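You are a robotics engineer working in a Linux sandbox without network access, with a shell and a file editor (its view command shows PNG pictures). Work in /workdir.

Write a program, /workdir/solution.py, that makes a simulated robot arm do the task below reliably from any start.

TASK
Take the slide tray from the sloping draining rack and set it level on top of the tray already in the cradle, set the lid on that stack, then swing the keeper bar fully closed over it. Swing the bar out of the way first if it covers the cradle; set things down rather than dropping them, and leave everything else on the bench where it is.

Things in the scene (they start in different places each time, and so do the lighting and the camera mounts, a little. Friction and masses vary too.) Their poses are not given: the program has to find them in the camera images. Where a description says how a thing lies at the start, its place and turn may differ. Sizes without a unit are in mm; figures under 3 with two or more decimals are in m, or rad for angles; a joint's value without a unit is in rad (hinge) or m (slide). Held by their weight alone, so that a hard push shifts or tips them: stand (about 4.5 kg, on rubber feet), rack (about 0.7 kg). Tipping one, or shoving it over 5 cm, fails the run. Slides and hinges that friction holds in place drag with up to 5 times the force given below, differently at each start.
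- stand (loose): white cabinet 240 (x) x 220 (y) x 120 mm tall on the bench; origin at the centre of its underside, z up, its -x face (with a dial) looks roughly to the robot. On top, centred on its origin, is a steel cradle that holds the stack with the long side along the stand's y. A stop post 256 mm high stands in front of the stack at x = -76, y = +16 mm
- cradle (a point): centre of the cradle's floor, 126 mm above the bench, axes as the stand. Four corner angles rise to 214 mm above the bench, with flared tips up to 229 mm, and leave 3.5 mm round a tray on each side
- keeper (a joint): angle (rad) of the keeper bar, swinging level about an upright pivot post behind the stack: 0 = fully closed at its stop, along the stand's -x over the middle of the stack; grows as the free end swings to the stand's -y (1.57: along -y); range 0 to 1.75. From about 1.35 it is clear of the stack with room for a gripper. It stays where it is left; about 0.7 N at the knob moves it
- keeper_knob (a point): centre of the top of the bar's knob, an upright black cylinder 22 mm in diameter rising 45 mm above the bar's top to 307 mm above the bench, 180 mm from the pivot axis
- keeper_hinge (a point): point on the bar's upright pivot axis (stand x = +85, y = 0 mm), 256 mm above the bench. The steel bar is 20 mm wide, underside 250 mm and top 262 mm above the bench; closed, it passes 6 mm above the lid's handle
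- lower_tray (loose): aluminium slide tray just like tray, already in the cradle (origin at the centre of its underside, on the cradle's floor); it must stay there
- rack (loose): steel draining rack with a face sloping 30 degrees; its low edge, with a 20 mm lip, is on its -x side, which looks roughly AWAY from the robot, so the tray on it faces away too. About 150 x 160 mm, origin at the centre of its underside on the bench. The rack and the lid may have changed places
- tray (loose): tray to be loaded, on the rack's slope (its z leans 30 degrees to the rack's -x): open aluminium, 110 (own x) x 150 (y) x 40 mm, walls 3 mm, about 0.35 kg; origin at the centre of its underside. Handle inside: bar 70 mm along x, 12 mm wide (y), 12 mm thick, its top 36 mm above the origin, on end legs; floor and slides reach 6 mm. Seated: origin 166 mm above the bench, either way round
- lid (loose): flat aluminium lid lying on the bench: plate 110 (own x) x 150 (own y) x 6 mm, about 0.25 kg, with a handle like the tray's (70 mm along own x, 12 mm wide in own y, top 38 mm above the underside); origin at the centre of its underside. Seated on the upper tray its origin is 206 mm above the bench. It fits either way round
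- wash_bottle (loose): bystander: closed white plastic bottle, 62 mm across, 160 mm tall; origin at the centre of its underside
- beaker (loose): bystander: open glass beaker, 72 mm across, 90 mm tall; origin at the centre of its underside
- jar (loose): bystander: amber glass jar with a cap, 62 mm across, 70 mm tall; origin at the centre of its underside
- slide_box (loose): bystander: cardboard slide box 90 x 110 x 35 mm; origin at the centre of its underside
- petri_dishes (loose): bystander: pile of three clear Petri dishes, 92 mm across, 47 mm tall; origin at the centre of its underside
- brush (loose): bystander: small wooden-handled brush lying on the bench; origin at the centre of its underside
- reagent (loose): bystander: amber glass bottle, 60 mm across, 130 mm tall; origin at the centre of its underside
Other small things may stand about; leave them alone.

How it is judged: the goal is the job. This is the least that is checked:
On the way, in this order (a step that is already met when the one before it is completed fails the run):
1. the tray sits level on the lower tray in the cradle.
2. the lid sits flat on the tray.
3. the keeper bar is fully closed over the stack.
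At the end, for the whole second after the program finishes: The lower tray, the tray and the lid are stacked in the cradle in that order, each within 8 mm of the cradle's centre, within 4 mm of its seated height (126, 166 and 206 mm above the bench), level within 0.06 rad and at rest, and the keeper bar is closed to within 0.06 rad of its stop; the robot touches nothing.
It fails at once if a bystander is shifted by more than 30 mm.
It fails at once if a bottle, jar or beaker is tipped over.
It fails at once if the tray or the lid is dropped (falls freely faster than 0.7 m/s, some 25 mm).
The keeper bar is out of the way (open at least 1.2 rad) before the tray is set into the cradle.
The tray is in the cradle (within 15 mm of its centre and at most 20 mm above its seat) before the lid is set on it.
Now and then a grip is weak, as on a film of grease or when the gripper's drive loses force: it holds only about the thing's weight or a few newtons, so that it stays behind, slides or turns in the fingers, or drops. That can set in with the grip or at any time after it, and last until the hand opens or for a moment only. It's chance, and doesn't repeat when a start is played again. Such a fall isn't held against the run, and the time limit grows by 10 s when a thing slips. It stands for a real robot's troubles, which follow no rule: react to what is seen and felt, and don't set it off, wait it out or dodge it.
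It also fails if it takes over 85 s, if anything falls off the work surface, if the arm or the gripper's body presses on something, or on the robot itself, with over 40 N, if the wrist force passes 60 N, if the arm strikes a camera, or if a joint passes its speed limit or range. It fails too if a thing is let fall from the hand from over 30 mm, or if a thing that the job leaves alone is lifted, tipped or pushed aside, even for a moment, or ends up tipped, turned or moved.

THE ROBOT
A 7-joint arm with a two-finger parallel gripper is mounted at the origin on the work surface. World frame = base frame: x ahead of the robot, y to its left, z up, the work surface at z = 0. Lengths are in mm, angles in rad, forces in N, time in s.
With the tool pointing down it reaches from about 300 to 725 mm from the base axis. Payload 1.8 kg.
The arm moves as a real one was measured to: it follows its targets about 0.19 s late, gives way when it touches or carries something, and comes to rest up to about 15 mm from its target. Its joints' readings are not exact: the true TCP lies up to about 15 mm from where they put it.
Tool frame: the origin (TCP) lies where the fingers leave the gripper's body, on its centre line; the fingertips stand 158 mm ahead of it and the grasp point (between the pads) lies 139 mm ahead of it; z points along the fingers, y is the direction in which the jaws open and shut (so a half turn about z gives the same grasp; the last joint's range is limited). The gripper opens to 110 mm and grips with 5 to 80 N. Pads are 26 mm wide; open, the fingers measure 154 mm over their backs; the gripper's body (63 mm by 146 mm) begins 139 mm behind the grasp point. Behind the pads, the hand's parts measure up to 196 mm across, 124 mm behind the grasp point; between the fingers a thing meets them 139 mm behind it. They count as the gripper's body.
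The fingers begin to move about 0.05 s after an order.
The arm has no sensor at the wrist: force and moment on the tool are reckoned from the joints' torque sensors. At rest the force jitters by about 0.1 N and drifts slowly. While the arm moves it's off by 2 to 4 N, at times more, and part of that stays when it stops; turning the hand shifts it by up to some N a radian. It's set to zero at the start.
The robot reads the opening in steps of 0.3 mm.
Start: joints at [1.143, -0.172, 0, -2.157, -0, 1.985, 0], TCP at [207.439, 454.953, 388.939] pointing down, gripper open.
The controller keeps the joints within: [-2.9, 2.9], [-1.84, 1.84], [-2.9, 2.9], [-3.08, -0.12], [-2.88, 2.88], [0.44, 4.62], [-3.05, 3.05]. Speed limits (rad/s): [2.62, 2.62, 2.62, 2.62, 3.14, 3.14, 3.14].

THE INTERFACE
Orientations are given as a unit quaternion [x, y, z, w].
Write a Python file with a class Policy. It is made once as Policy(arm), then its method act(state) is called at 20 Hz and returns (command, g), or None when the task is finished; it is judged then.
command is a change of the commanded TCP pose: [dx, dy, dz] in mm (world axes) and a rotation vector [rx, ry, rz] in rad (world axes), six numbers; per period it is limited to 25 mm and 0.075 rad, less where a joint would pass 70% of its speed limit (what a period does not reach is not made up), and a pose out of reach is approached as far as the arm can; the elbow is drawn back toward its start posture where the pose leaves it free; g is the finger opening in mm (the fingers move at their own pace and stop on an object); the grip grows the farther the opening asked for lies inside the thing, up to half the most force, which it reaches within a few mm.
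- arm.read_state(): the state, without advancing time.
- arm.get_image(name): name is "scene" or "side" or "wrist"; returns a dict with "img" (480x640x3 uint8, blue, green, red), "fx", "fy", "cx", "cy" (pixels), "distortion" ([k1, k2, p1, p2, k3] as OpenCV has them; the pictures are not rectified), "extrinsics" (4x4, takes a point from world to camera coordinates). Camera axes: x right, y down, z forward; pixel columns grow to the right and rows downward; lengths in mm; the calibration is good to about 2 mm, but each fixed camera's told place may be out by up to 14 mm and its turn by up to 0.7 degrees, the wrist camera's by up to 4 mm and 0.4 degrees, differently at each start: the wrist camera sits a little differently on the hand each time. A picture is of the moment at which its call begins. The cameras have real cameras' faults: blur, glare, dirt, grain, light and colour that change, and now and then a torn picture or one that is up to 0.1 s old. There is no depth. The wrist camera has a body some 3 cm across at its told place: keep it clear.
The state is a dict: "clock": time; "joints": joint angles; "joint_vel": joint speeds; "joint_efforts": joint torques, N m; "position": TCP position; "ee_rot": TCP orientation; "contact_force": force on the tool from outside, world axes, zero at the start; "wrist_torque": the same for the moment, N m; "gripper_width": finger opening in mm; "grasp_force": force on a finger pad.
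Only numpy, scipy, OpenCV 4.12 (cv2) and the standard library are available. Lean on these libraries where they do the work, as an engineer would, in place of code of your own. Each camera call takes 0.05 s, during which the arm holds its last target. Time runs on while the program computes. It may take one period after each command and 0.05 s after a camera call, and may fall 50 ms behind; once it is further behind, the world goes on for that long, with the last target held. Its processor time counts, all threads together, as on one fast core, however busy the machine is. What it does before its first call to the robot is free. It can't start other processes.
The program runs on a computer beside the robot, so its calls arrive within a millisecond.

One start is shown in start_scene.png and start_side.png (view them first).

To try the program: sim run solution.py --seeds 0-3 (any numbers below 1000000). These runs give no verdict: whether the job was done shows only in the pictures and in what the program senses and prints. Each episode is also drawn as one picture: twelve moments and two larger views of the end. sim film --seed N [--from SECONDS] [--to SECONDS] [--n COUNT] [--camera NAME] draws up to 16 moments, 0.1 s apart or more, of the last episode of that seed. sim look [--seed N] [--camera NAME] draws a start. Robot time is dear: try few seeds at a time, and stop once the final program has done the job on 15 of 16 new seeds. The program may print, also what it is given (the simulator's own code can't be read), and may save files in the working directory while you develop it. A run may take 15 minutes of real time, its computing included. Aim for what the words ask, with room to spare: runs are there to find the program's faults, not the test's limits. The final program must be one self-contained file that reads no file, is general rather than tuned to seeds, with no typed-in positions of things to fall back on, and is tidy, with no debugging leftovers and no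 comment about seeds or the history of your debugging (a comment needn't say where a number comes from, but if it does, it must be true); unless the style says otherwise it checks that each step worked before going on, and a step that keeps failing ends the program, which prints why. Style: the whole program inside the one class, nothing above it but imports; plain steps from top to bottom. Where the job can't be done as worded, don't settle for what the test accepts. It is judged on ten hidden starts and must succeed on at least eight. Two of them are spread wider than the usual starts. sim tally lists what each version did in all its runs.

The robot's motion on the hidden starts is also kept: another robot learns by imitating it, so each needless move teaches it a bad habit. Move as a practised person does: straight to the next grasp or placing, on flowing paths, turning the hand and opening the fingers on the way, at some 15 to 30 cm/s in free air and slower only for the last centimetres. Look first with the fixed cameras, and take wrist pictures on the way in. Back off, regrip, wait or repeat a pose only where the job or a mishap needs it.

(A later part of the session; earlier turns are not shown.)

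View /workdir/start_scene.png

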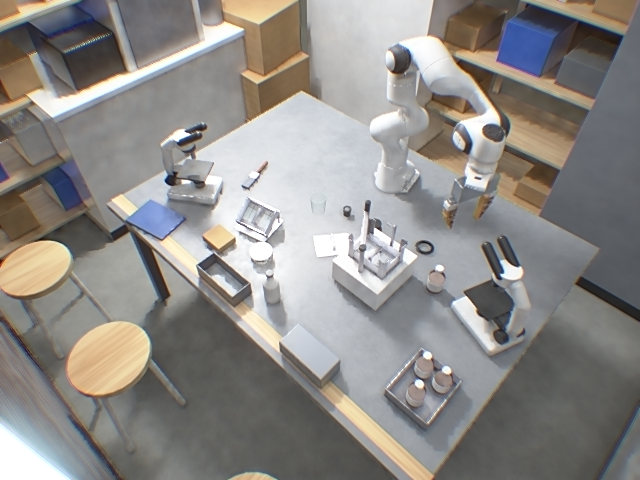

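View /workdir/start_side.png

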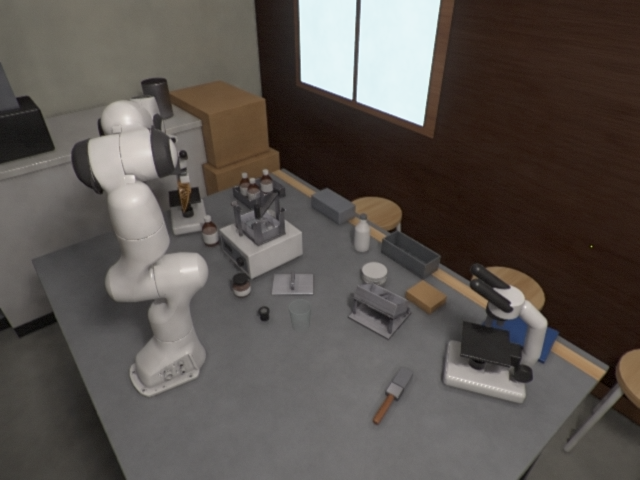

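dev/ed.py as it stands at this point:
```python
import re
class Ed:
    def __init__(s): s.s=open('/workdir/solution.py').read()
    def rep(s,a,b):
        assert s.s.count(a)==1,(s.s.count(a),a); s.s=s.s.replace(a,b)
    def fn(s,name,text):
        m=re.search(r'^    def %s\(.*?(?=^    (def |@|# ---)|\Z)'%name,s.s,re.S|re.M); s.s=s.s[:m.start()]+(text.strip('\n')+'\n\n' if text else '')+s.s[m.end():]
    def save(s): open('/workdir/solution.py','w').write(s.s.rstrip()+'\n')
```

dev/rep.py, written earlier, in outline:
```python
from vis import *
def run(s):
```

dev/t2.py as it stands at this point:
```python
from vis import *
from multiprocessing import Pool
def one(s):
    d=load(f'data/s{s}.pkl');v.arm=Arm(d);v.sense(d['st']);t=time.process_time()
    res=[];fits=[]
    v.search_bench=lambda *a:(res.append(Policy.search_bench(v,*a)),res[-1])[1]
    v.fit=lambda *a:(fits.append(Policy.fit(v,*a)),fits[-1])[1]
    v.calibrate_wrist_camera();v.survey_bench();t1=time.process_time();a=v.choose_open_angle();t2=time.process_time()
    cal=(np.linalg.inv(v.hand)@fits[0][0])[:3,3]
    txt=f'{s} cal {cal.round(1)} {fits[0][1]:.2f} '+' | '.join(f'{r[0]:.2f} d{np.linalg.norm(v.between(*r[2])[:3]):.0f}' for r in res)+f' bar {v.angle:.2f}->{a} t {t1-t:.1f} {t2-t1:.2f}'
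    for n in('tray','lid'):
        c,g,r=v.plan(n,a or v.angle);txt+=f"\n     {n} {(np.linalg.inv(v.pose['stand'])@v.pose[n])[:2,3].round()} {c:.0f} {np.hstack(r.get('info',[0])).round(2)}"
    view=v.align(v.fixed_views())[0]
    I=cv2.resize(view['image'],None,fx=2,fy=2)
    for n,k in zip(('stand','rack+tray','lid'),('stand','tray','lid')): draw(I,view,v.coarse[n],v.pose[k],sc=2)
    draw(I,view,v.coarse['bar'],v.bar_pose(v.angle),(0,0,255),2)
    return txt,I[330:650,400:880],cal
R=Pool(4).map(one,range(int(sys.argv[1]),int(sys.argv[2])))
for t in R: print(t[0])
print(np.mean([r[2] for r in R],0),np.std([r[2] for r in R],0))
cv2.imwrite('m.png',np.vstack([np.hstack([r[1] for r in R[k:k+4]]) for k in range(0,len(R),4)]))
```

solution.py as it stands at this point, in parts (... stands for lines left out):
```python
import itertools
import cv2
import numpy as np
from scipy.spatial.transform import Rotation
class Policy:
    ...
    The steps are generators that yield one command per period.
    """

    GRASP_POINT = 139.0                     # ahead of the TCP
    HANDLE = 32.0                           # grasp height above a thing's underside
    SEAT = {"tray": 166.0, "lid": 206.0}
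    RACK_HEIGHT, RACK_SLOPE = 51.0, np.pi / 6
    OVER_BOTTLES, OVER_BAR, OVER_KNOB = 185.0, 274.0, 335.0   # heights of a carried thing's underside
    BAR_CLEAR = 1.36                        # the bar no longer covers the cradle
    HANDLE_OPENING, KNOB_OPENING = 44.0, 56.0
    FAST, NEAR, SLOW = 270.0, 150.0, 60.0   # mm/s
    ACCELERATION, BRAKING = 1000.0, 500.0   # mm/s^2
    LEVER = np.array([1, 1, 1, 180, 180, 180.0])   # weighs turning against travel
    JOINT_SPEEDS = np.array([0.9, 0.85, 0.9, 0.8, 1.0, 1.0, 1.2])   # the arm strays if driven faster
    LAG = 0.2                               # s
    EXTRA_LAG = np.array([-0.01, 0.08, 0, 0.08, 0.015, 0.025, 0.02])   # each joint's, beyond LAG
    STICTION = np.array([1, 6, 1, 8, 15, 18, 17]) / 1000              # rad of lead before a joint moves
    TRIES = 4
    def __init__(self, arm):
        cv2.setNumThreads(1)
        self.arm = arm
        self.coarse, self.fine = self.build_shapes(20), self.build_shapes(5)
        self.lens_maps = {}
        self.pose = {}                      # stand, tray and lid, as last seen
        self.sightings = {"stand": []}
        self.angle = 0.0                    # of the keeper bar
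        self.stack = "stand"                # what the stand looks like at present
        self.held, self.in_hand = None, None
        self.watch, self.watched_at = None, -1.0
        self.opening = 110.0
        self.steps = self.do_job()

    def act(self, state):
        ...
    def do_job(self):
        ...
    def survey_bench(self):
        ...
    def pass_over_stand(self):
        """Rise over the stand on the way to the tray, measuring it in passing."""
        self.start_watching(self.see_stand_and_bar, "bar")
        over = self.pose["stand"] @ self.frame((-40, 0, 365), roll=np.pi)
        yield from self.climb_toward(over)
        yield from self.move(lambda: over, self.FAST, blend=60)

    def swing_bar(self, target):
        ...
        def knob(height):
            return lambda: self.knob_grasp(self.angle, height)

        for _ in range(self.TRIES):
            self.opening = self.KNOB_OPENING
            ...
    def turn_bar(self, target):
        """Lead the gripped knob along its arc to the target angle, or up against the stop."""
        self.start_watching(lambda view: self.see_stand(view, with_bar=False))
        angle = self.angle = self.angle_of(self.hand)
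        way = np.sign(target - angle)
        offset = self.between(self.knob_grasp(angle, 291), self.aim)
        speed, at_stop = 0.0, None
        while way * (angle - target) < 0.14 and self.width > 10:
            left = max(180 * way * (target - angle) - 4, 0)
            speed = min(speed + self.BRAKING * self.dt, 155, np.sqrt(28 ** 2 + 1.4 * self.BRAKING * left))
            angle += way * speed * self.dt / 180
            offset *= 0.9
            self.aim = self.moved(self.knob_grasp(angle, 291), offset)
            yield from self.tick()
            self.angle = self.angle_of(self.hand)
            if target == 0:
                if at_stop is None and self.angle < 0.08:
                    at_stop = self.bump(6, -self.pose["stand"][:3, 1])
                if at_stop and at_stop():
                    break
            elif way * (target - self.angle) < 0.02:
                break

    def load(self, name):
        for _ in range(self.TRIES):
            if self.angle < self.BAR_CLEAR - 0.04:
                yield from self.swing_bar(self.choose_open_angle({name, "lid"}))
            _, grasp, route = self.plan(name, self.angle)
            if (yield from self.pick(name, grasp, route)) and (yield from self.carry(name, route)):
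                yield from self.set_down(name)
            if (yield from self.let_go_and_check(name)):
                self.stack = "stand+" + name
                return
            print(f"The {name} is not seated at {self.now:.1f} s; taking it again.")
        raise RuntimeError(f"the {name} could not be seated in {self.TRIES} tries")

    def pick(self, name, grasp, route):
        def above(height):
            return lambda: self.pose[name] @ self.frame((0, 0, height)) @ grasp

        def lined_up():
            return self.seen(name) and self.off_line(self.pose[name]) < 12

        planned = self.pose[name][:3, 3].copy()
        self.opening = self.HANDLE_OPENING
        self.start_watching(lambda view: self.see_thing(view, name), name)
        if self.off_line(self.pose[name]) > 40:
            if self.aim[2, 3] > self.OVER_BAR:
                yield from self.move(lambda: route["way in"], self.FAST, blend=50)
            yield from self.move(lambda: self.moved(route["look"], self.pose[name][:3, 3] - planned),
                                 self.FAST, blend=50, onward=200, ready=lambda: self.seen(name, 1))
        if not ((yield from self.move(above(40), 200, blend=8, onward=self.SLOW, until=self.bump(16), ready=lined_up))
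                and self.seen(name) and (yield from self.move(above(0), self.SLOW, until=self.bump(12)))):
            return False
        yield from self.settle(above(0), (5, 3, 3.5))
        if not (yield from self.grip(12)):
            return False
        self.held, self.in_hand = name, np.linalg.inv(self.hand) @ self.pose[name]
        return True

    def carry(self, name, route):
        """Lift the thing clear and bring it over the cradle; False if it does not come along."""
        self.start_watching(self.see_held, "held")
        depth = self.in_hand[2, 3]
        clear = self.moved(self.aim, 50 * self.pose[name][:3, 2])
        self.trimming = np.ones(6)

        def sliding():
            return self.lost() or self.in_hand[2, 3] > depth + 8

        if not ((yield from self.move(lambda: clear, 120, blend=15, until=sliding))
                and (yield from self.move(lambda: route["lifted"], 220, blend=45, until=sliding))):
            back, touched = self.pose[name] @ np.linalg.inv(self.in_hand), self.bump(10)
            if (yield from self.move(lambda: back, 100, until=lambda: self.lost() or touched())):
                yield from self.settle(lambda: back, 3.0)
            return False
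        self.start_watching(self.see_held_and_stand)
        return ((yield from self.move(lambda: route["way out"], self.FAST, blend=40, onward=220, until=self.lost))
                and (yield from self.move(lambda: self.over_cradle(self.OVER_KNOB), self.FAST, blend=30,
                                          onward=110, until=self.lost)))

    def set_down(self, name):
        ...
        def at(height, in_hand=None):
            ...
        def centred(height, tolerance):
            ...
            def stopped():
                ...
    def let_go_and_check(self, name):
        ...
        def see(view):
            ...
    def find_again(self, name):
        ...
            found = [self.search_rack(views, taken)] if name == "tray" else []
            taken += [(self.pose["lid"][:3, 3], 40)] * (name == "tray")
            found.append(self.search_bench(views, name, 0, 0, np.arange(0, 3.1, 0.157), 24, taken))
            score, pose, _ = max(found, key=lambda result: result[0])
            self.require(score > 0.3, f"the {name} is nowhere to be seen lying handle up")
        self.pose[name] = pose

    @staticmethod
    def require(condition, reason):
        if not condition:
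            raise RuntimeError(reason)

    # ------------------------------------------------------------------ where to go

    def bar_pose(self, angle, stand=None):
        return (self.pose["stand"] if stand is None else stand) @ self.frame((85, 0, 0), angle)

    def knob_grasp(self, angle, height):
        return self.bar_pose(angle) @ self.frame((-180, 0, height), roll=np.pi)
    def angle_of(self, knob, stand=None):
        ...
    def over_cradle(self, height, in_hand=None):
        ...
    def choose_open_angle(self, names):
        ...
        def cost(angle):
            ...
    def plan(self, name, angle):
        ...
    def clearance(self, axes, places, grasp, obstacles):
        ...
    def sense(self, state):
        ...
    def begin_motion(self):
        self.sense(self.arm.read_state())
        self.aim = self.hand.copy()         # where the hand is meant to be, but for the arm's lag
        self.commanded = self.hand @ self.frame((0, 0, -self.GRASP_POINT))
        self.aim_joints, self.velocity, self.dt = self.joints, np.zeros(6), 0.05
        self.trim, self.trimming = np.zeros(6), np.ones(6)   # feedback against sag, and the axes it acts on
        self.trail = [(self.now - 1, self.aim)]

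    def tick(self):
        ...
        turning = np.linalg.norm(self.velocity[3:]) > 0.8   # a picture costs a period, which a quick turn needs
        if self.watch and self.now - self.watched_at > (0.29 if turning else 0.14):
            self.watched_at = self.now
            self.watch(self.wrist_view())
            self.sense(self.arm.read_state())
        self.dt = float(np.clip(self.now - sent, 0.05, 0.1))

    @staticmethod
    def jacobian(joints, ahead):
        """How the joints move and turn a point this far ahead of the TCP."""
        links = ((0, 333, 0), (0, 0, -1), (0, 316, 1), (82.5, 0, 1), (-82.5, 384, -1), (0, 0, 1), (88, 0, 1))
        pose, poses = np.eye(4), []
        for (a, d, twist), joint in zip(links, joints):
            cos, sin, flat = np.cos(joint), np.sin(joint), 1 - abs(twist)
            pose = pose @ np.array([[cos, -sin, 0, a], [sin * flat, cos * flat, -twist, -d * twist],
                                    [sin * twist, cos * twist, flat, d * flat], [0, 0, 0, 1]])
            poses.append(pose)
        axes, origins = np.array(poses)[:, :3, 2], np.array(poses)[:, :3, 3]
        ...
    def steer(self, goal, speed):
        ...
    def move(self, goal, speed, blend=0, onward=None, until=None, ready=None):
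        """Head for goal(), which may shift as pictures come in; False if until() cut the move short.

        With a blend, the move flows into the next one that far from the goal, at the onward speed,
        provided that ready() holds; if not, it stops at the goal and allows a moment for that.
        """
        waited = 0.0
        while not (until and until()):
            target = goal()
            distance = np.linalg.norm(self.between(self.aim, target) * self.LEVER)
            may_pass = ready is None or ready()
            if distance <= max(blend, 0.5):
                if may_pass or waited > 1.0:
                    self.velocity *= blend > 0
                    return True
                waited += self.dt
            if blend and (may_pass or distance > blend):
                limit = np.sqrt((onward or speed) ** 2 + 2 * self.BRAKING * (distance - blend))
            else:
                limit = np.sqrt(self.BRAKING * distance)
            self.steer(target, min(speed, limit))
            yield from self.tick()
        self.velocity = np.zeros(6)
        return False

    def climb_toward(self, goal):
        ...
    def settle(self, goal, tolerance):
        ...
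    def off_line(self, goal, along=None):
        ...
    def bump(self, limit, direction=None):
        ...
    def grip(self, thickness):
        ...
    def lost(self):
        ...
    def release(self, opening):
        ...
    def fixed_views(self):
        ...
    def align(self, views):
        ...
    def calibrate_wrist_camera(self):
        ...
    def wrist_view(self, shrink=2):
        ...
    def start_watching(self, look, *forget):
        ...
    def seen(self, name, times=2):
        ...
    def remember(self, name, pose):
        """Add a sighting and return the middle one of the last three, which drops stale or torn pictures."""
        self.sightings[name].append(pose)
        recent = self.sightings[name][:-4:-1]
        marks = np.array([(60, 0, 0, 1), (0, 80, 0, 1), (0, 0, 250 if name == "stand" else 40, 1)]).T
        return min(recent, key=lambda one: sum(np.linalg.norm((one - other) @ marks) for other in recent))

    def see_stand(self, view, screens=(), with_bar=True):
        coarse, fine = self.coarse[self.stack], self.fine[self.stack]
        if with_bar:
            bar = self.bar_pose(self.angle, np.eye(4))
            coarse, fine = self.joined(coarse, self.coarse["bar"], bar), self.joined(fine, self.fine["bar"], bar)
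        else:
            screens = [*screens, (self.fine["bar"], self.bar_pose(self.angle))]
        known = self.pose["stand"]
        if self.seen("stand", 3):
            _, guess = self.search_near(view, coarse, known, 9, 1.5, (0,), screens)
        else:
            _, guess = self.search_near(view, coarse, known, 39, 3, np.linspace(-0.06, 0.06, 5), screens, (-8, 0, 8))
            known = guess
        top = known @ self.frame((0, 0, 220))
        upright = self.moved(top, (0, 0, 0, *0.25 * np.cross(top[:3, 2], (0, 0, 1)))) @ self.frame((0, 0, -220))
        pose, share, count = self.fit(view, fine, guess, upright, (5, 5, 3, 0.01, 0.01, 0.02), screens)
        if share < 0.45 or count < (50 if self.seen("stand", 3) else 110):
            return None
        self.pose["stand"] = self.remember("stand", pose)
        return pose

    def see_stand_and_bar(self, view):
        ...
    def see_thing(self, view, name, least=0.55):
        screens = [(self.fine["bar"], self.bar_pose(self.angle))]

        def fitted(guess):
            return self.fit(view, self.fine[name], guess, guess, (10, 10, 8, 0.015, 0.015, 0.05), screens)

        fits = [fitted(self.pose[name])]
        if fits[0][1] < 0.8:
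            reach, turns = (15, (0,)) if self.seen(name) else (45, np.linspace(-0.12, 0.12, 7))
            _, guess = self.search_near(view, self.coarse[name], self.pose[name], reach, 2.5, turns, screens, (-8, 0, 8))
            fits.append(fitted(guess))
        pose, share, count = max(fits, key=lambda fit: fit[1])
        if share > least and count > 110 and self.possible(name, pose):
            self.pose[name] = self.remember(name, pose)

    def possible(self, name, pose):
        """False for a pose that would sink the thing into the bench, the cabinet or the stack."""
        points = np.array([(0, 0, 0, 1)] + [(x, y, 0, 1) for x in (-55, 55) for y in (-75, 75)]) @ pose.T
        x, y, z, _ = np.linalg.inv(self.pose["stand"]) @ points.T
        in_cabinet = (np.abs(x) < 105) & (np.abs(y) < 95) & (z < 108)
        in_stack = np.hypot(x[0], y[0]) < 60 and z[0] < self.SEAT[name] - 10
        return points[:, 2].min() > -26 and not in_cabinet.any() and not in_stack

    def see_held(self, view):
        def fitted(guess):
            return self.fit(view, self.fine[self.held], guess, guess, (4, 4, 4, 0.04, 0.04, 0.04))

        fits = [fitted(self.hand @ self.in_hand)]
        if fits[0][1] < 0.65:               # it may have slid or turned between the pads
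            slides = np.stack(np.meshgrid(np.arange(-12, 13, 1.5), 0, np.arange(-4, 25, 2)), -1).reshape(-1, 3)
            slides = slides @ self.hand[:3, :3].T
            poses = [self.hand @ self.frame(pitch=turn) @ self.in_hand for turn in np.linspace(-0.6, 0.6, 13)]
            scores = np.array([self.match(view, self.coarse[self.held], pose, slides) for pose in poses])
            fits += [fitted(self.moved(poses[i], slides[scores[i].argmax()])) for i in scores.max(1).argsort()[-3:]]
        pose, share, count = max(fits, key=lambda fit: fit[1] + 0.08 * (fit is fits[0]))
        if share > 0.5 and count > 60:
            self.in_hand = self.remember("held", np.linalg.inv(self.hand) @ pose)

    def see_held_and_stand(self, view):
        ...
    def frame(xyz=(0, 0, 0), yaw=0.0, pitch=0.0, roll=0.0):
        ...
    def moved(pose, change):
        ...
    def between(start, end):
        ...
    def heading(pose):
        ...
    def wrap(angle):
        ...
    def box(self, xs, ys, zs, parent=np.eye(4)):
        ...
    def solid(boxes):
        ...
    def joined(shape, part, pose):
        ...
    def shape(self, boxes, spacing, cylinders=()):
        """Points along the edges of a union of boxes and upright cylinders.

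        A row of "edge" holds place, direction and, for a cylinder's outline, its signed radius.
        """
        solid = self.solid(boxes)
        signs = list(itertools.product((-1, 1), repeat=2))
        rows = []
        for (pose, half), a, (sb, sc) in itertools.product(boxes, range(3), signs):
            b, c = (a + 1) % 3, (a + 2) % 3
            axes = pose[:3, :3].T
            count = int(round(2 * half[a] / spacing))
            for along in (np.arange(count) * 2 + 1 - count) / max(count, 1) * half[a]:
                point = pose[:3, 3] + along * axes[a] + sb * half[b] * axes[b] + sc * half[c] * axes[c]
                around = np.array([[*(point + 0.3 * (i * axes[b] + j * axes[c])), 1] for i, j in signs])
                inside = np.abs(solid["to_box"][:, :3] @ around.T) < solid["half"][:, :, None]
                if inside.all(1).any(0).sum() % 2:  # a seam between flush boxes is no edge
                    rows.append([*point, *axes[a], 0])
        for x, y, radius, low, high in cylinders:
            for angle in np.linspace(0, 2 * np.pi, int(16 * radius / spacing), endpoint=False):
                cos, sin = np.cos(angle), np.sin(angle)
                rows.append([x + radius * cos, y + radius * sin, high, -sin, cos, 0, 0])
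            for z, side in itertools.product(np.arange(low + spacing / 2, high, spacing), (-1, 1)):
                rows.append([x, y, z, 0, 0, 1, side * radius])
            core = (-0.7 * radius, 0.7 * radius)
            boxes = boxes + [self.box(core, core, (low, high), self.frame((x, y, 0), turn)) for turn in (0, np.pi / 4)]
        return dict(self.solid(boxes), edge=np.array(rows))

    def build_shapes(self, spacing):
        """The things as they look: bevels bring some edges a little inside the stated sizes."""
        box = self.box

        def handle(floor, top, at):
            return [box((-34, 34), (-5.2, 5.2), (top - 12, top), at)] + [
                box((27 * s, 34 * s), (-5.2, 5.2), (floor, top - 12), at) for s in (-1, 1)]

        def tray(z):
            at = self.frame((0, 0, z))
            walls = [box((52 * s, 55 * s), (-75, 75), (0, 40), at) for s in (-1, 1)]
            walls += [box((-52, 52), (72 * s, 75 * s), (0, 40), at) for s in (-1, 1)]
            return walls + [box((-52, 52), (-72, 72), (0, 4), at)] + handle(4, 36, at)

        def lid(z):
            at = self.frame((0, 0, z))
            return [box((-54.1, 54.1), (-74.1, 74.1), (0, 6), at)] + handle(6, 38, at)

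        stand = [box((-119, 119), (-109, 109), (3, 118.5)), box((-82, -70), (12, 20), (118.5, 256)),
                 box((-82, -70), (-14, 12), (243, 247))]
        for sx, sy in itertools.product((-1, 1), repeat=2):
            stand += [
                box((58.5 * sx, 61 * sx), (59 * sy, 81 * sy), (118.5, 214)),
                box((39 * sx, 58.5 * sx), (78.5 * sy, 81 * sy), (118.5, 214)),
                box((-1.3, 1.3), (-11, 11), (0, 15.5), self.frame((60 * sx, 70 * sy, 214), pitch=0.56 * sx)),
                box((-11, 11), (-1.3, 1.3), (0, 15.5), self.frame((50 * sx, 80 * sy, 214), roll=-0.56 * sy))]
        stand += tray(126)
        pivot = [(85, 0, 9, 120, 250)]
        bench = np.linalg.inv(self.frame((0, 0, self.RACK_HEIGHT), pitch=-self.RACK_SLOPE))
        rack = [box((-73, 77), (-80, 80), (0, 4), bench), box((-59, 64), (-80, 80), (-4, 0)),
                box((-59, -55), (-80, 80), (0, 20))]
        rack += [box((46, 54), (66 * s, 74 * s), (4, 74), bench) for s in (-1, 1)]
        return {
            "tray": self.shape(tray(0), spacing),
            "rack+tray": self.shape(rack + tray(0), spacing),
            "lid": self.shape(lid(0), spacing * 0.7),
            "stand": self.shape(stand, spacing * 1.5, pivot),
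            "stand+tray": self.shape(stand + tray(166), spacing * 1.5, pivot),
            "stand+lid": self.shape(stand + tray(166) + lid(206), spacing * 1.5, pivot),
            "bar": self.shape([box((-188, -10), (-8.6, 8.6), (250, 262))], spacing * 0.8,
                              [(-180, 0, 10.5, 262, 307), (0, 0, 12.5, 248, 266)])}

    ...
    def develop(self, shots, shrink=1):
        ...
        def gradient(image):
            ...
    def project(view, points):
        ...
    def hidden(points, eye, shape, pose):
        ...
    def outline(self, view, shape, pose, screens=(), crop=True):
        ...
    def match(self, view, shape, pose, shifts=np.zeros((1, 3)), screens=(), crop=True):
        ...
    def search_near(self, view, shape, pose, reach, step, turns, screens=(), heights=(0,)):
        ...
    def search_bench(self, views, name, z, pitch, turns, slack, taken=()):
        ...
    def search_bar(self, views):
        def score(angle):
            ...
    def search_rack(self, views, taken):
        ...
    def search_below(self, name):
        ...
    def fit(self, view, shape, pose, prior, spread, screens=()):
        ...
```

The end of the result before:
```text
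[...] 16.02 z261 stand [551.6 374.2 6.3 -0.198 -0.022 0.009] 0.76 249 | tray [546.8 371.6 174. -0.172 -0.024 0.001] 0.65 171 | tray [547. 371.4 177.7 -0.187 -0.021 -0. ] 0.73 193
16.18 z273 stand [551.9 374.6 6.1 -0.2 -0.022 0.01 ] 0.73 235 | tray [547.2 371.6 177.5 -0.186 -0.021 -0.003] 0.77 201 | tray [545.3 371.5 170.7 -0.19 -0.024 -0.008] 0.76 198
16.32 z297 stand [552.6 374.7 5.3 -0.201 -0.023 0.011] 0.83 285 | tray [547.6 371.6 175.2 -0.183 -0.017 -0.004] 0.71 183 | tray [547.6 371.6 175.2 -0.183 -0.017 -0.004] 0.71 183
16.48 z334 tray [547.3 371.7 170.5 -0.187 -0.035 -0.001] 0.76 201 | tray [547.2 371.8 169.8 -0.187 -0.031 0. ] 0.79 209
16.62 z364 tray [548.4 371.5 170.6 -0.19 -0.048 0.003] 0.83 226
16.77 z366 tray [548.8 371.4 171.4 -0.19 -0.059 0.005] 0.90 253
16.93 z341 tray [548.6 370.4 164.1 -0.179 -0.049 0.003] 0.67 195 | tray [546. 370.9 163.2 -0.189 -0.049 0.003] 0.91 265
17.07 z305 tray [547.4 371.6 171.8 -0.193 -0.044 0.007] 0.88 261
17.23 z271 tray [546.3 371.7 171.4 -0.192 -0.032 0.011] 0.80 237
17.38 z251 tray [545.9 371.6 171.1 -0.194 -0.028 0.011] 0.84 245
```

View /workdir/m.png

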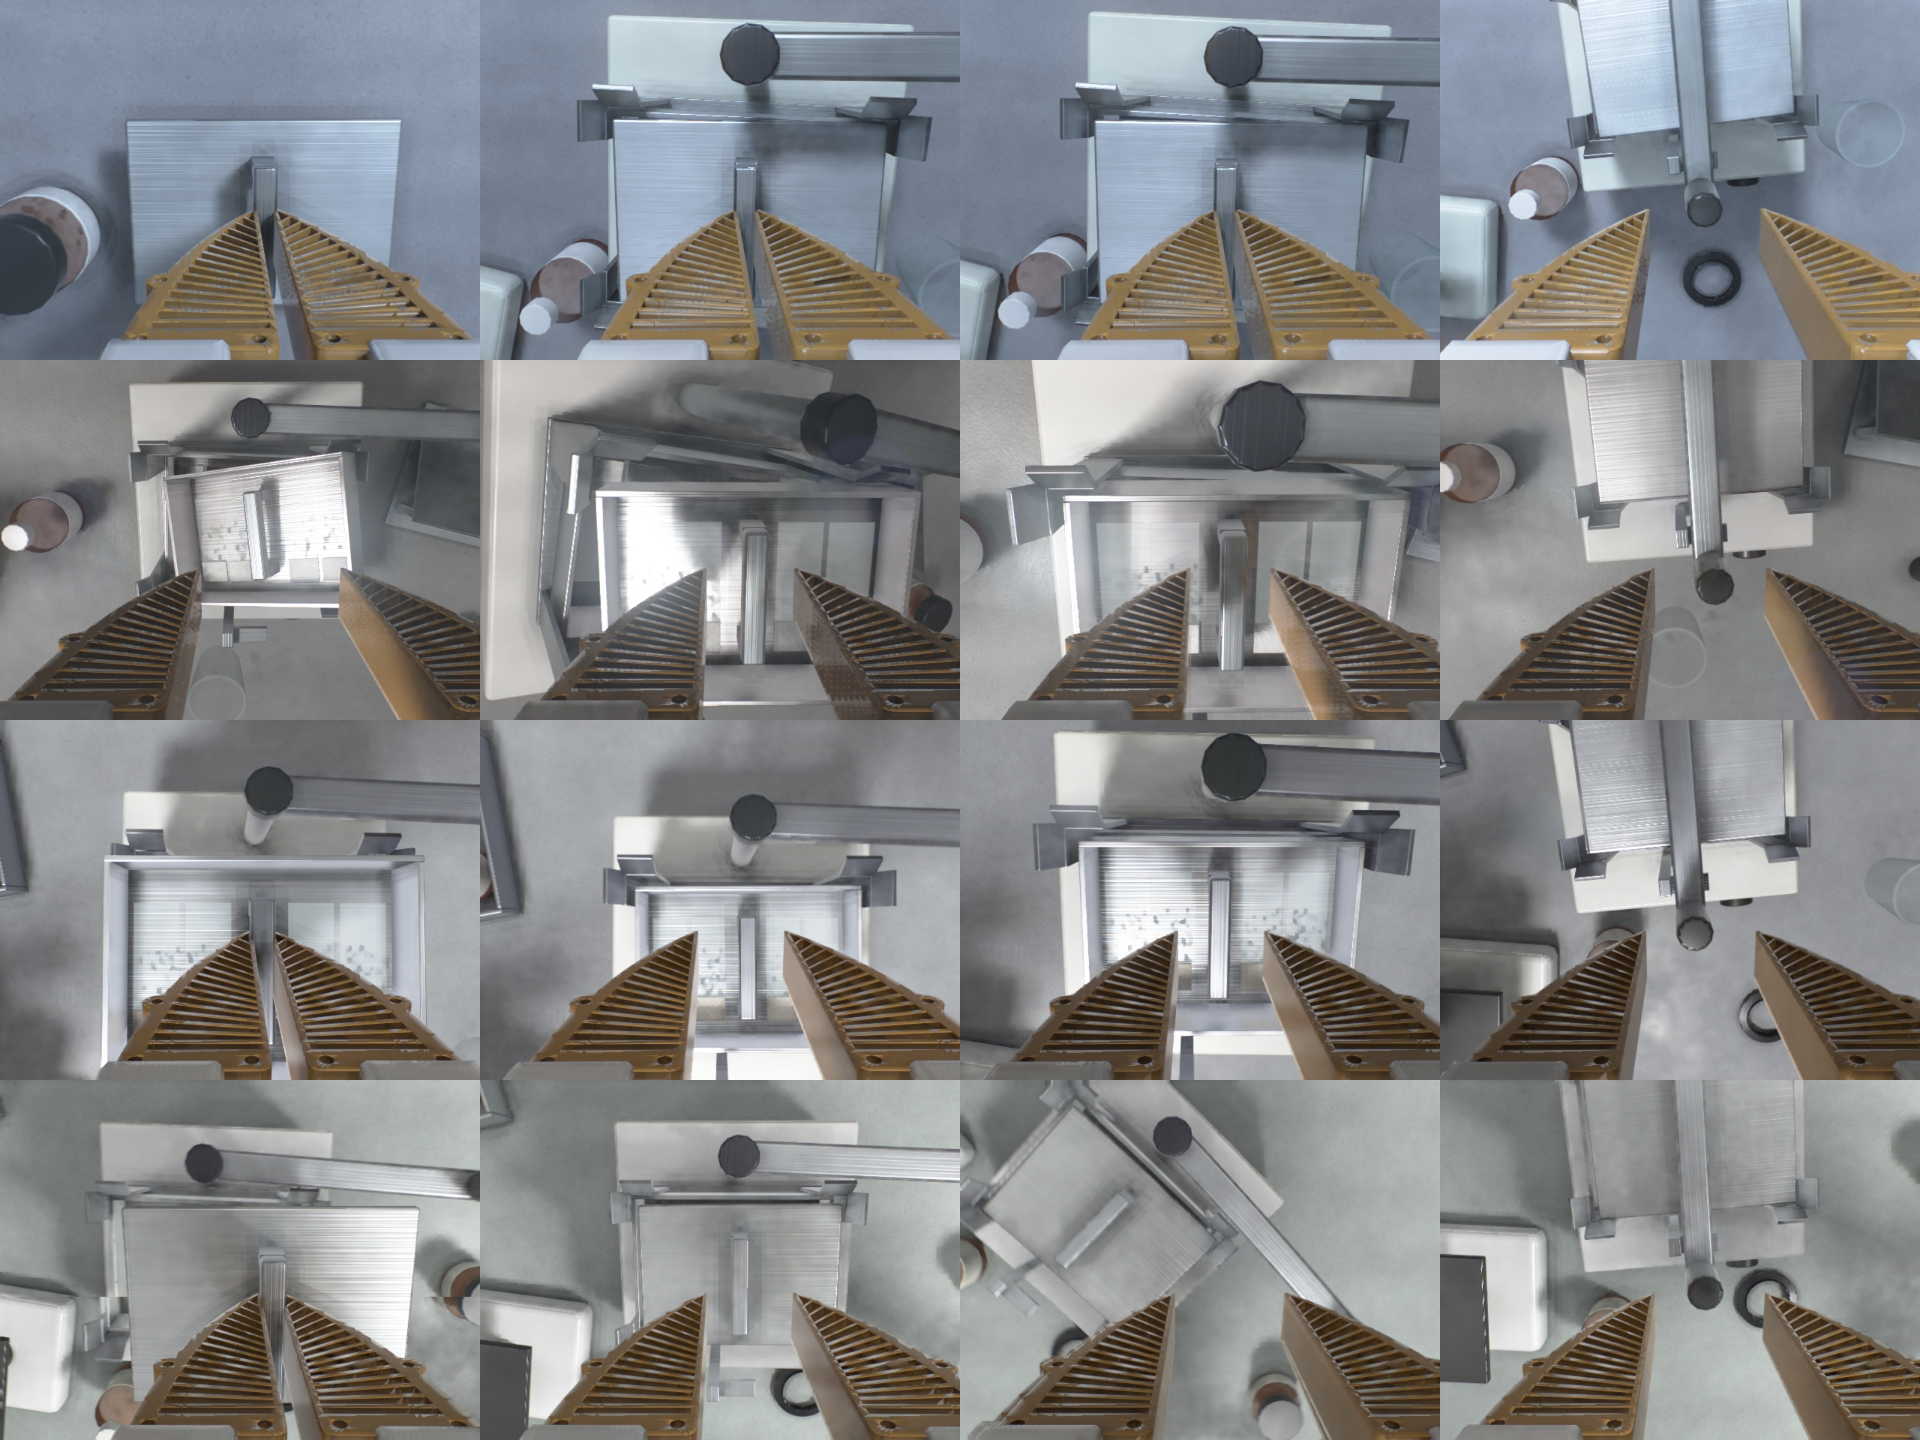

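```bash
cd /workdir; python3 dev/rep.py 7 fit | grep -o '^[0-9.]* \|stand[a-z+]* \[[^]]*\]\| bar [-0-9.]* ' | tr '\n' ' ' | grep -oP '[0-9.]+ +stand\S* \[[^]]*\] +bar [-0-9.]+' | awk 'NR%3==0' | head -24; python3 - <<'E'
import sys;sys.path.insert(0,'dev')
from ed import *
e=Ed()
e.rep('''        self.stack = "stand"                # what the stand looks like at present''','''        self.stacked = []                   # things seated so far''')
e.rep('self.stack = "stand+" + name','self.stacked.append(name)')
e.rep('''            "stand+tray": self.shape(stand + tray(166), spacing * 1.5, pivot),
            "stand+lid": self.shape(stand + tray(166) + lid(206), spacing * 1.5, pivot),
''','')
e.rep('pivot = [(85, 0, 9, 120, 250)]','pivot = [(85, 0, 9, 120, 250), (85, 0, 12.5, 248, 266)]')
e.rep('''spacing * 0.8,
                              [(-180, 0, 10.5, 262, 307), (0, 0, 12.5, 248, 266)])''','''spacing * 0.8,
                              [(-180, 0, 10.5, 262, 307)])''')
e.rep('box((-188, -10), (-8.6','box((-188, -12), (-8.6')
e.rep('int(16 * radius / spacing)','int(2.2 * radius ** 2 / spacing)')
e.rep('''        def lid(z):
            at = self.frame((0, 0, z))
            return [box((-54.1, 54.1), (-74.1, 74.1), (0, 6), at)] + handle(6, 38, at)

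''','''        lid = [box((-54.1, 54.1), (-74.1, 74.1), (0, 6))] + handle(6, 38, np.eye(4))
''');e.rep('self.shape(lid(0),','self.shape(lid,')
e.rep('''with_bar=True):
        coarse, fine = self.coarse[self.stack], self.fine[self.stack]
''','''with_bar=False):
        """Update the stand's pose from its fixed parts, and from the bar too once that has been measured."""
        known, coarse, fine = self.pose["stand"], self.coarse["stand"], self.fine["stand"]
        screens = [*screens, *((self.fine[name], known @ self.frame((0, 0, self.SEAT[name]))) for name in self.stacked)]
''')
e.rep('''            screens = [*screens, (self.fine["bar"], self.bar_pose(self.angle))]
        known = self.pose["stand"]
''','''            screens.append((self.fine["bar"], self.bar_pose(self.angle)))
''')
e.rep('lambda view: self.see_stand(view, with_bar=False)','self.see_stand')
e.rep('count < (50 if','count < (35 if')
e.rep('''        pose, share, count = max(fits, key=lambda fit: fit[1])
''','''        pose, share, count = self.best_fit(fits)
''');e.rep('max(fits, key=lambda fit: fit[1] + 0.08 * (fit is fits[0]))','self.best_fit(fits)')
e.rep('''    def possible(''','''    @staticmethod
    def best_fit(fits):
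        """The first fit, which carries on from the known pose, unless another is clearly better."""
        return max(fits, key=lambda fit: fit[1] + 0.07 * (fit is fits[0]))

    def possible(''')
e.rep('fits[0][1] < 0.65:   ','fits[0][1] < 0.84:   ')
e.rep('''            poses = [self.hand @ self.frame(pitch=turn) @ self.in_hand for''','''            poses = [self.hand @ self.frame(pitch=turn) @ self.as_gripped for''')
e.rep('''        self.held, self.in_hand = name, np.linalg.inv(self.hand) @ self.pose[name]
''','''        self.held = name
        self.in_hand = self.as_gripped = np.linalg.inv(self.hand) @ self.pose[name]
''')
e.rep('''        depth = self.in_hand[2, 3]
''','');e.rep('> depth + 8','> self.as_gripped[2, 3] + 8')
e.save()
E
sed -i "s/stack=p.stack,/stack=list(p.stacked),/; s/s.stack if len/'stand' if len/" dev/wrap.txt
cat > dev/replay.py <<'E'
from rep import *
for sd in sys.argv[1:]:
  I,S,m=run(sd)
  for name in('tray','lid'):
    C=[c for c in I if c['held']==name];c=C[0];v.pose=dict(c['pose']);v.angle=c['angle'];v.held=name;v.in_hand=v.as_gripped=c['in_hand'];v.stacked=['tray']*(name=='lid');v.sightings={'stand':[v.pose['stand']]*3,'held':[]};R=[];H=[];ts=[]
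    for c in C:
        w=viewof(c,m);t=time.time();v.see_held_and_stand(w);ts.append(time.time()-t);H.append(v.between(v.as_gripped,v.in_hand))
        z=(np.linalg.inv(v.pose['stand'])@c['hand']@v.in_hand)[:3,3]
        if np.hypot(*z[:2])<20 and z[2]<280: R.append(v.pose['stand']@v.frame((0,0,215)))
    D=np.array([v.between(R[-1],r) for r in R]);o=v.between(R[-1],C[-1]['pose']['stand']@v.frame((0,0,215)))
    f=lambda x:' '.join(str((x*[1,1,1,1e3,1e3,1e3]).round(1)).split())
    print(sd,name,'yaw',round(v.heading(R[-1]),3),'var',f(abs(D).max(0)),'old',f(o),'held',f(abs(np.array(H)).max(0)),round(max(ts),3))
E
OMP_NUM_THREADS=1 python3 dev/replay.py 0 2 8 13 14 15 7i
```

```text
3.40  stand [509.1 304.6 3.6 -0.191 -0.028 0.008]  bar 0.869
3.85  stand [508.5 304. 6.8 -0.193 -0.022 0.009]  bar 0.983
4.30  stand [505.9 299.6 2.9 -0.179 -0.016 -0.008]  bar 0.997
4.75  stand [503.9 300.3 1.6 -0.177 -0.011 -0.007]  bar 0.998
6.60  stand [505.8 299.2 4.3 -0.178 -0.022 -0.007]  bar 1.353
30.95  stand+lid [496.8 303.8 7.4 -0.135 0.009 0.001]  bar 1.409
31.85  stand+lid [498.8 302.4 4.9 -0.145 0.003 0.013]  bar 1.428
32.45  stand+lid [500.9 301.6 -0.7 -0.151 -0.005 0.012]  bar 1.42
32.90  stand+lid [501. 298.9 0.7 -0.171 0.005 -0.008]  bar 1.398
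36.70  stand+lid [502.7 309.2 6.1 -0.178 -0.019 0.006]  bar -0.18
37.15  stand+lid [502.1 308.4 5.9 -0.173 -0.009 0.002]  bar -0.173
0 tray yaw -0.246 var [ 2. 0.9 2.3 4.3 11.1 13. ] old [-0.3 0.6 -1.2 -1.3 -6.6 -4.9] held [ 2.5 0.9 1.4 23. 71.8 4.2] 0.027
0 lid yaw -0.252 var [1.7 0.9 2.2 1.5 1.7 1.6] old [ 0.1 -0.2 0.3 1.2 2.2 1.6] held [ 0.7 1.6 3.6 27.3 39.4 15.8] 0.025
2 tray yaw -0.221 var [7.2 5.5 3.8 5.3 8.5 7.9] old [ 0.3 0. -0.4 0.4 -0.5 -1.1] held [ 0.5 1.9 0.3 7.8 10. 6.4] 0.024
2 lid yaw -0.229 var [1.7 1.6 0.6 1.4 0.6 2.5] old [ 0.6 -0.3 0.8 1.6 5.9 3. ] held [ 1.7 1.6 3.9 8.3 29.1 8. ] 0.013
8 tray yaw 0.014 var [ 2.7 3.9 1.7 5.5 12.1 15.4] old [ 0.1 -0.2 0.2 0.6 0.2 2.2] held [ 0.5 0.7 0.8 11.7 28. 3.5] 0.027
8 lid yaw 0.013 var [1.7 1. 2.1 1.4 3.6 4.9] old [ 0.4 -0.2 2.2 3.7 3. 4.4] held [ 1.5 2.5 4.2 42.8 32.6 3.2] 0.015
13 tray yaw -0.166 var [2.7 1.7 1.5 3.5 9.1 5.9] old [ 0.2 -0.4 -0.3 1.3 -0.8 1.3] held [ 1. 0.4 5.1 39.1 31.8 2.6] 0.027
13 lid yaw -0.168 var [1.9 1.1 0.8 2.2 4.8 6.7] old [ 0.6 -0.5 1.7 3.3 10.8 3. ] held [ 1.7 2.6 5.2 28.1 28.5 9.5] 0.015
14 tray yaw 0.047 var [ 2.8 0.8 2.8 5.1 9.9 15. ] old [ 0. 0.1 -0.2 -0.6 -1.8 -0.5] held [ 2.3 2.3 6.6 21.9 15.8 9.6] 0.029
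14 lid yaw 0.035 var [1.9 0.5 0.2 3.9 1.1 3. ] old [ 0.5 -0.9 -0.9 -4.2 -6.8 16.5] held [ 0.6 0.2 2.1 40.5 6.4 14.1] 0.015
15 tray yaw -0.237 var [ 2. 1.1 2.7 4.9 7.7 16.7] old [-0.1 0.2 -0.8 -0.3 -3.1 -0.9] held [0.5 0.5 0.3 6.4 7.4 5.7] 0.025
15 lid yaw -0.241 var [ 1.4 0.6 1.3 5.3 3.9 14.7] old [ 0.2 0. -0. -2.8 -2.1 4.9] held [ 1.2 3.7 4.4 20.8 19.8 5. ] 0.022
7i tray yaw -0.171 var [ 2.2 2.2 3. 8.3 13.5 11. ] old [ 0. 0.5 -1. -2.6 -1.8 -2.6] held [0.3 1.3 0.7 7.5 8.4 4. ] 0.011
7i lid yaw -0.178 var [1.1 1. 1. 2.2 1.8 2.2] old [-2.7 -4.7 2.8 -3.7 34.3 55. ] held [ 2.5 2.4 21.2 79.5 46.2 16.2] 0.024
```

```bash
cd /workdir; cat > dev/audit.py <<'E'
from rep import *
for sd in sys.argv[1:]:
  I,S,m=run(sd);W=[c for c in I if c['cam']=='wrist' and 'stand' in c['pose']];tt=np.array([c['t'] for c in W])
  ph=lambda k:[s for s in S if k in s['where']]
  t0=ph('pick')[0]['clock'];tb=[s['clock'] for s in ph('turn_bar') if s['clock']>t0];at=lambda t:W[max(np.searchsorted(tt,t)-1,0)]
  a0=at(t0)['angle'];a1=at(tb[0]-.3)['angle'] if tb else np.nan;G=[]
  for s in S:
    w=s['where']
    if 'pick' in w or 'carry' in w:
        c=at(s['clock']);B=v.bar_pose(c['angle'],c['pose']['stand']);ob=np.array([(x,0,256,1) for x in range(-180,1,15)]+[(-180,0,z,1) for z in(276,286,296)])@B[:3].T
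        g=np.linalg.inv(c['in_hand']) if 'carry' in w and c['held'] else v.frame((0,0,9000))
        G.append((v.clearance(s['hand'][:3,:3],s['hand'][None,:3,3],g,ob)[0][0].round(),round(s['clock'],1),w.split()[-1]))
  rel=[]
  for n in('tray','lid'):
    c=next((c for c in W if n in c['stack']),None)
    if c: rel.append(' '.join(str(show(np.linalg.inv(c['pose']['stand'])@c['pose'][n])[[0,1,2,4,5]]).split()))
  print(sd,f'bar {a0:.3f} {a1:.3f} gap',*min(G),'q4',round(max(s['joints'][3] for s in S),2),*rel)
E
python3 dev/audit.py 0 1 2 3 4 6 7 8 9 10 11 13 14 15; python3 dev/rep.py 7 st 6.2 7.6 | cut -c1-30,48-; python3 dev/rep.py 7 fit 6.3 7.3
```

```text
0 bar 1.380 1.372 gap 17.0 21.6 carry:203 q4 -1.45 [ -0.3 1.8 164.1 -0.007 0.005] [ 1.8 -0.7 201.3 -0.02 0.016]
1 bar 1.538 1.554 gap 12.0 28.7 carry:201 q4 -1.18 [ 1.6 0.5 165.5 -0. -0.007] [ 0.3 1.5 205.2 0.015 0.004]
2 bar 1.540 1.541 gap 5.0 11.9 settle:506 q4 -0.59 [ 0.2 -0.1 165.9 0.007 0.005] [ 0.6 0.6 200.9 -0.008 -0.009]
3 bar 1.528 1.529 gap 12.0 12.4 carry:201 q4 -1.47 [ 1. 2.2 163. -0.004 0.011] [ 1. 1. 206.1 -0.005 0.004]
4 bar 1.523 1.533 gap 16.0 34.4 carry:201 q4 -1.1 [ 0.7 -2. 165. -0.016 -0.009] [ 0.6 -0.6 205. 0.014 -0.01 ]
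6 bar 1.360 nan gap 0.0 26.4 carry:193 q4 -1.41 [ 3.1 2.6 167.3 -0.01 0. ]
7 bar 1.533 1.571 gap 6.0 25.8 carry:200 q4 -1.05 [ 0.7 0.3 164.9 -0.003 0.01 ] [ 1. 2.4 208.4 0.012 -0.01 ]
8 bar 1.539 1.545 gap 20.0 7.0 pick:169 q4 -1.56 [ 3.1 1.3 165.6 0.009 -0.005] [ 1. -1.3 200. -0.008 0.01 ]
9 bar 1.526 1.531 gap 11.0 23.8 carry:192 q4 -1.21 [ -0.8 0.3 163.7 -0.011 -0.001] [ 0.1 -0.3 203.3 0.002 0.005]
10 bar 1.529 1.529 gap 10.0 13.3 carry:200 q4 -0.88 [ 1.3 -0.7 163.8 -0.003 -0.016] [ 0.7 -2.1 202.6 -0.004 0.015]
11 bar 1.520 1.522 gap 16.0 25.4 carry:200 q4 -1.42 [ 2.3 3.7 165.5 -0.001 0.01 ] [ -2.4 -2.8 204.2 0.018 0. ]
13 bar 1.530 1.540 gap 8.0 13.6 carry:203 q4 -1.07 [ 0.1 1.2 165. -0.003 0.002] [ 0.9 0.5 200.6 0.016 0.012]
14 bar 1.694 1.710 gap 17.0 7.1 pick:169 q4 -0.79 [ 0.4 0.1 165.7 -0.006 -0.005] [ 2.2 0.8 205.5 -0.005 0.009]
15 bar 1.411 1.414 gap 7.0 12.5 carry:203 q4 -1.69 [ 1.5 -0.2 165.4 0.005 -0.011] [ 2.1 2.5 200.5 0.003 0.016]
6.20 swing_bar:110 release:548 [543.4 111.5 294.2] e [0. 0. 0.] [0. 0. 0.] F [-3.8  1.   1.4] 19.0 40
6.30 swing_bar:110 release:548 [545.  111.1 294.3] e [ 1.6 -0.3  0. ] [ 0.    -0.     0.009] F [-4.1  0.6  1.6] 19.0 40
6.35 swing_bar:110 release:548 [546.2 110.9 294.2] e [ 2.8 -0.6 -0.1] [ 0.001 -0.     0.014] F [-1.3  1.1  1.5] 28.3 0
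6.40 swing_bar:114             [546.3 110.3 293.7] e [ 2.9 -1.2 -3.1] [-0.     0.     0.011] F [-1.7  1.1  1.1] 44.1 0
6.45 swing_bar:114             [546.  109.6 293.2] e [  2.6  -1.8 -18.6] [-0.     0.001  0.003] F [-1.2  1.   1.5] 52.0 0
6.55 swing_bar:114             [546.  109.6 293.5] e [  2.6  -1.8 -25.8] [-0.     0.001  0.001] F [-0.9  1.1  1.5] 55.5 0
6.60 swing_bar:114             [546.4 110.1 298.1] e [  3.   -1.3 -36.1] [ 0.    -0.001  0.001] F [-1.   0.5 -0. ] 55.8 0
6.70 swing_bar:114             [547.4 110.7 305.2] e [  4.   -0.8 -36.5] [ 0.001 -0.003  0.001] F [ 0.2  1.3 -1.4] 56.0 0
6.75 swing_bar:114             [549.3 111.9 324.4] e [  5.9   0.4 -32.4] [ 0.003 -0.013  0.002] F [ 0.2  0.4 -1.7] 56.0 0
6.85 load:150 pick:170         [549.4 112.2 335.1] e [  6.2   2.1 -28. ] [ 0.005 -0.017  0.012] F [ 0.2  0.4 -0.1] 56.0 0
6.90 load:150 pick:170         [548.2 112.1 354.1] e [  6.8  10.5 -17.1] [ 0.012 -0.03   0.066] F [ 0.6  0.8 -0.1] 56.0 0
7.00 load:150 pick:170         [546.6 111.5 361.8] e [  6.4  15.6 -12.1] [ 0.014 -0.033  0.098] F [-0.5 -0.2  0.5] 46.0 0
7.05 load:150 pick:170         [542.7 108.9 372.1] e [ 5.9 29.5 -2. ] [ 0.021 -0.041  0.179] F [0.1 0.9 0.2] 44.6 0
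7.15 load:150 pick:170         [539.9 105.5 375.1] e [ 4.8 34.7  1.2] [ 0.025 -0.041  0.208] F [-0.4  1.3  0.9] 44.1 0
7.20 load:150 pick:170         [537.9 101.4 376.9] e [ 4.6 39.3  3.2] [ 0.028 -0.043  0.24 ] F [-0.4  2.6  1.7] 44.1 0
7.25 load:150 pick:170         [535.9  96.2 377.3] e [ 4.4 42.6  3.9] [ 0.031 -0.044  0.26 ] F [-0.1  2.8  1.8] 44.1 0
7.30 load:150 pick:170         [533.8  88.9 376.4] e [ 4.1 43.9  3.1] [ 0.03  -0.043  0.269] F [0.5 3.  2. ] 44.1 0
7.35 load:150 pick:170         [529.7  70.1 372.5] e [ 3.5 42.4 -0.3] [ 0.027 -0.036  0.265] F [0.9 2.6 0.9] 44.1 0
7.45 load:150 pick:170         [528.2  60.2 370.6] e [ 3.8 41.  -2. ] [ 0.026 -0.034  0.264] F [0.6 1.1 0.2] 44.1 0
7.50 load:150 pick:170         [527.4  51.3 369.1] e [ 4.7 40.7 -3.3] [ 0.027 -0.035  0.275] F [0.2 0.8 0.4] 44.1 0
7.55 load:150 pick:170         [526.3  43.2 368.1] e [ 5.5 41.2 -4. ] [ 0.028 -0.035  0.282] F [ 0.3  0.4 -0. ] 44.1 0
7.60 load:150 pick:170         [524.7  35.1 367.6] e [ 5.6 41.7 -4.3] [ 0.028 -0.035  0.281] F [0.8 1.4 0.5] 44.1 0
6.45 z293 stand [505.8 299.2 3.8 -0.178 -0.022 -0.007] 0.74 142 | bar 1.351 0.80 114
6.60 z294 stand [505.8 299.2 4.3 -0.178 -0.022 -0.007] 0.76 150 | bar 1.353 0.76 108
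6.75 z314 stand [505.3 297.9 1.2 -0.173 -0.024 -0.018] 0.74 304 | bar 1.361 0.90 131
6.90 z345 tray [ 480.5 -401.5 51. 2.969 -0.524 0. ] 0.00 0 | tray [ 435.5 -446.5 43. 2.849 -0.524 0. ] 0.00 0
7.05 z368 tray [ 480.5 -401.5 51. 2.969 -0.524 0. ] 0.00 0 | tray [ 435.5 -446.5 43. 2.849 -0.524 0. ] 0.00 0
```

```bash
cd /workdir; python3 - <<'E'
import sys;sys.path.insert(0,'dev')
from ed import *
e=Ed()
e.rep('274.0, 335.0','274.0, 343.0')
e.rep('''        waited = 0.0
        while not (until and until()):
            target = goal()
            distance = np.linalg.norm(self.between(self.aim, target) * self.LEVER)
''','''        waited, corner, self.corner = 0.0, self.corner, None
        while not (until and until()):
            target = goal()
            way = self.between(target, self.aim) * self.LEVER
            distance = np.linalg.norm(way)
''')
e.rep('''                    self.velocity *= blend > 0
''','''                    self.velocity *= blend > 0
                    self.corner = goal if blend else None
''')
e.rep('''            self.steer(target, min(speed, limit))
''','''            if corner:                      # after a rounded corner, get back on the line from it to the goal
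                leg = self.between(target, corner())
                length = np.linalg.norm(leg * self.LEVER) + 1e-6
                left = way @ (leg * self.LEVER) / length - (15 + 0.17 * speed)
                target = self.moved(target, leg * np.clip(left / length, 0, 1))
            self.steer(target, min(speed, limit))
''')
e.rep('''        self.aim_joints, self.velocity, self.dt =''','''        self.corner = None                  # the goal that the last move rounded
        self.aim_joints, self.velocity, self.dt =''')
e.rep('''        return ((yield from self.move(lambda: route["way out"], self.FAST''','''        return ((yield from self.move(way_out, self.FAST''')
e.rep('''        def sliding():
            return self.lost() or self.in_hand[2, 3] > self.as_gripped[2, 3] + 8
''','''        def slid():
            return self.in_hand[2, 3] - self.as_gripped[2, 3]

        def sliding():
            return self.lost() or slid() > 8

        def way_out():
            return self.moved(route["way out"], (0, 0, slid()))
''')
e.save()
E
export OMP_NUM_THREADS=1; python3 dev/t2.py 0 24 | cut -c1-110 | grep -A2 -E '^(0|2|4|6|9|12|14|15|22) '; python3 - <<'E'
import sys;sys.path.insert(0,'dev')
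from rep import *
I,S,m=run(2)
for s in S[::6]:
    if 7<s['clock']<16: print(round(s['clock'],1),s['where'][-14:],show(s['hand']),s['joints'][3].round(2))
c=min(I,key=lambda c:abs(c['t']-11.9));print({k:show(p) for k,p in c['pose'].items()})
E
sim film --seed 2 --from 9.5 --to 14.5 --n 6 --camera side
```

```text
7.2 d:152 pick:169 [580.8    18.4   354.6     1.323  -0.002   3.102] -1.7
7.6 d:152 pick:169 [598.9     9.6   381.8     1.167   0.002   3.109] -1.5
8.1 d:152 pick:169 [664.5   -25.4   366.6     0.817   0.012   3.127] -1.13
8.5 d:152 pick:170 [695.1   -41.7   373.2     0.625   0.015   3.133] -0.71
8.9 d:152 pick:170 [702.3   -57.2   359.9     0.547   0.026   3.134] -0.6
9.4 d:152 pick:170 [717.9   -70.5   326.6     0.406   0.011   3.129] -0.75
9.8 d:152 pick:172 [725.4   -85.2   239.7     0.117   0.03    3.14 ] -1.0
10.2 d:152 pick:172 [708.8   -82.2   194.1    -0.001   0.019   3.132] -1.29
10.7 d:152 pick:174 [672.4   -45.2   122.2    -0.049   0.011   3.116] -1.63
11.2 d:152 pick:174 [658.4   -32.1   104.     -0.056  -0.004   3.119] -1.75
11.6 176 settle:506 [644.9   -31.7    80.5    -0.055   0.007   3.116] -1.81
12.1 176 settle:506 [644.7   -31.1    81.6    -0.059   0.004   3.116] -1.81
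12.4 k:177 grip:526 [644.3   -31.4    80.8    -0.058   0.006   3.119] -1.81
12.8 :152 carry:192 [647.5   -32.     86.5    -0.057   0.006   3.118] -1.79
13.2 :152 carry:193 [683.4   -38.4   136.6    -0.057  -0.098   3.118] -1.75
13.7 :152 carry:202 [722.3   -61.2   213.2    -0.045  -0.44    3.121] -1.97
14.1 :152 carry:203 [737.1   -67.3   350.6    -0.098  -0.525   3.126] -1.85
14.6 :152 carry:203 [711.5   -36.2   399.8    -0.16   -0.52    3.119] -1.78
15.0 :152 carry:203 [642.1    70.9   383.5    -0.179  -0.509   3.124] -2.0
15.4 :152 carry:203 [571.    168.2   371.3    -0.207  -0.505   3.131] -2.14
15.9 3 set_down:216 [537.6   204.8   341.1    -0.213  -0.49    3.117] -2.2
{'stand': array([547.   , 207.1  ,   4.2  ,  -0.233,  -0.019,  -0.005]), 'tray': array([630.8  , -33.4  ,  53.3  ,   3.06 ,  -0.503,   0.03 ]), 'lid': array([ 435.5  , -272.   ,    0.   ,    2.375,    0.   ,    0.   ])}
picture: /workdir/pics/part_0_2.png
multiprocessing.pool.RemoteTraceback: 
"""
Traceback (most recent call last):
  File "/workdir/dev/t2.py", line 8, in one
    v.calibrate_wrist_camera();v.survey_bench();t1=time.process_time();a=v.choose_open_angle();t2=time.process_time()
                                                                         ~~~~~~~~~~~~~~~~~~~^^
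TypeError: Policy.choose_open_angle() missing 1 required positional argument: 'names'
"""

The above exception was the direct cause of the following exception:

Traceback (most recent call last):
  File "/workdir/dev/t2.py", line 18, in <module>
    R=Pool(4).map(one,range(int(sys.argv[1]),int(sys.argv[2])))
TypeError: Policy.choose_open_angle() missing 1 required positional argument: 'names'
```

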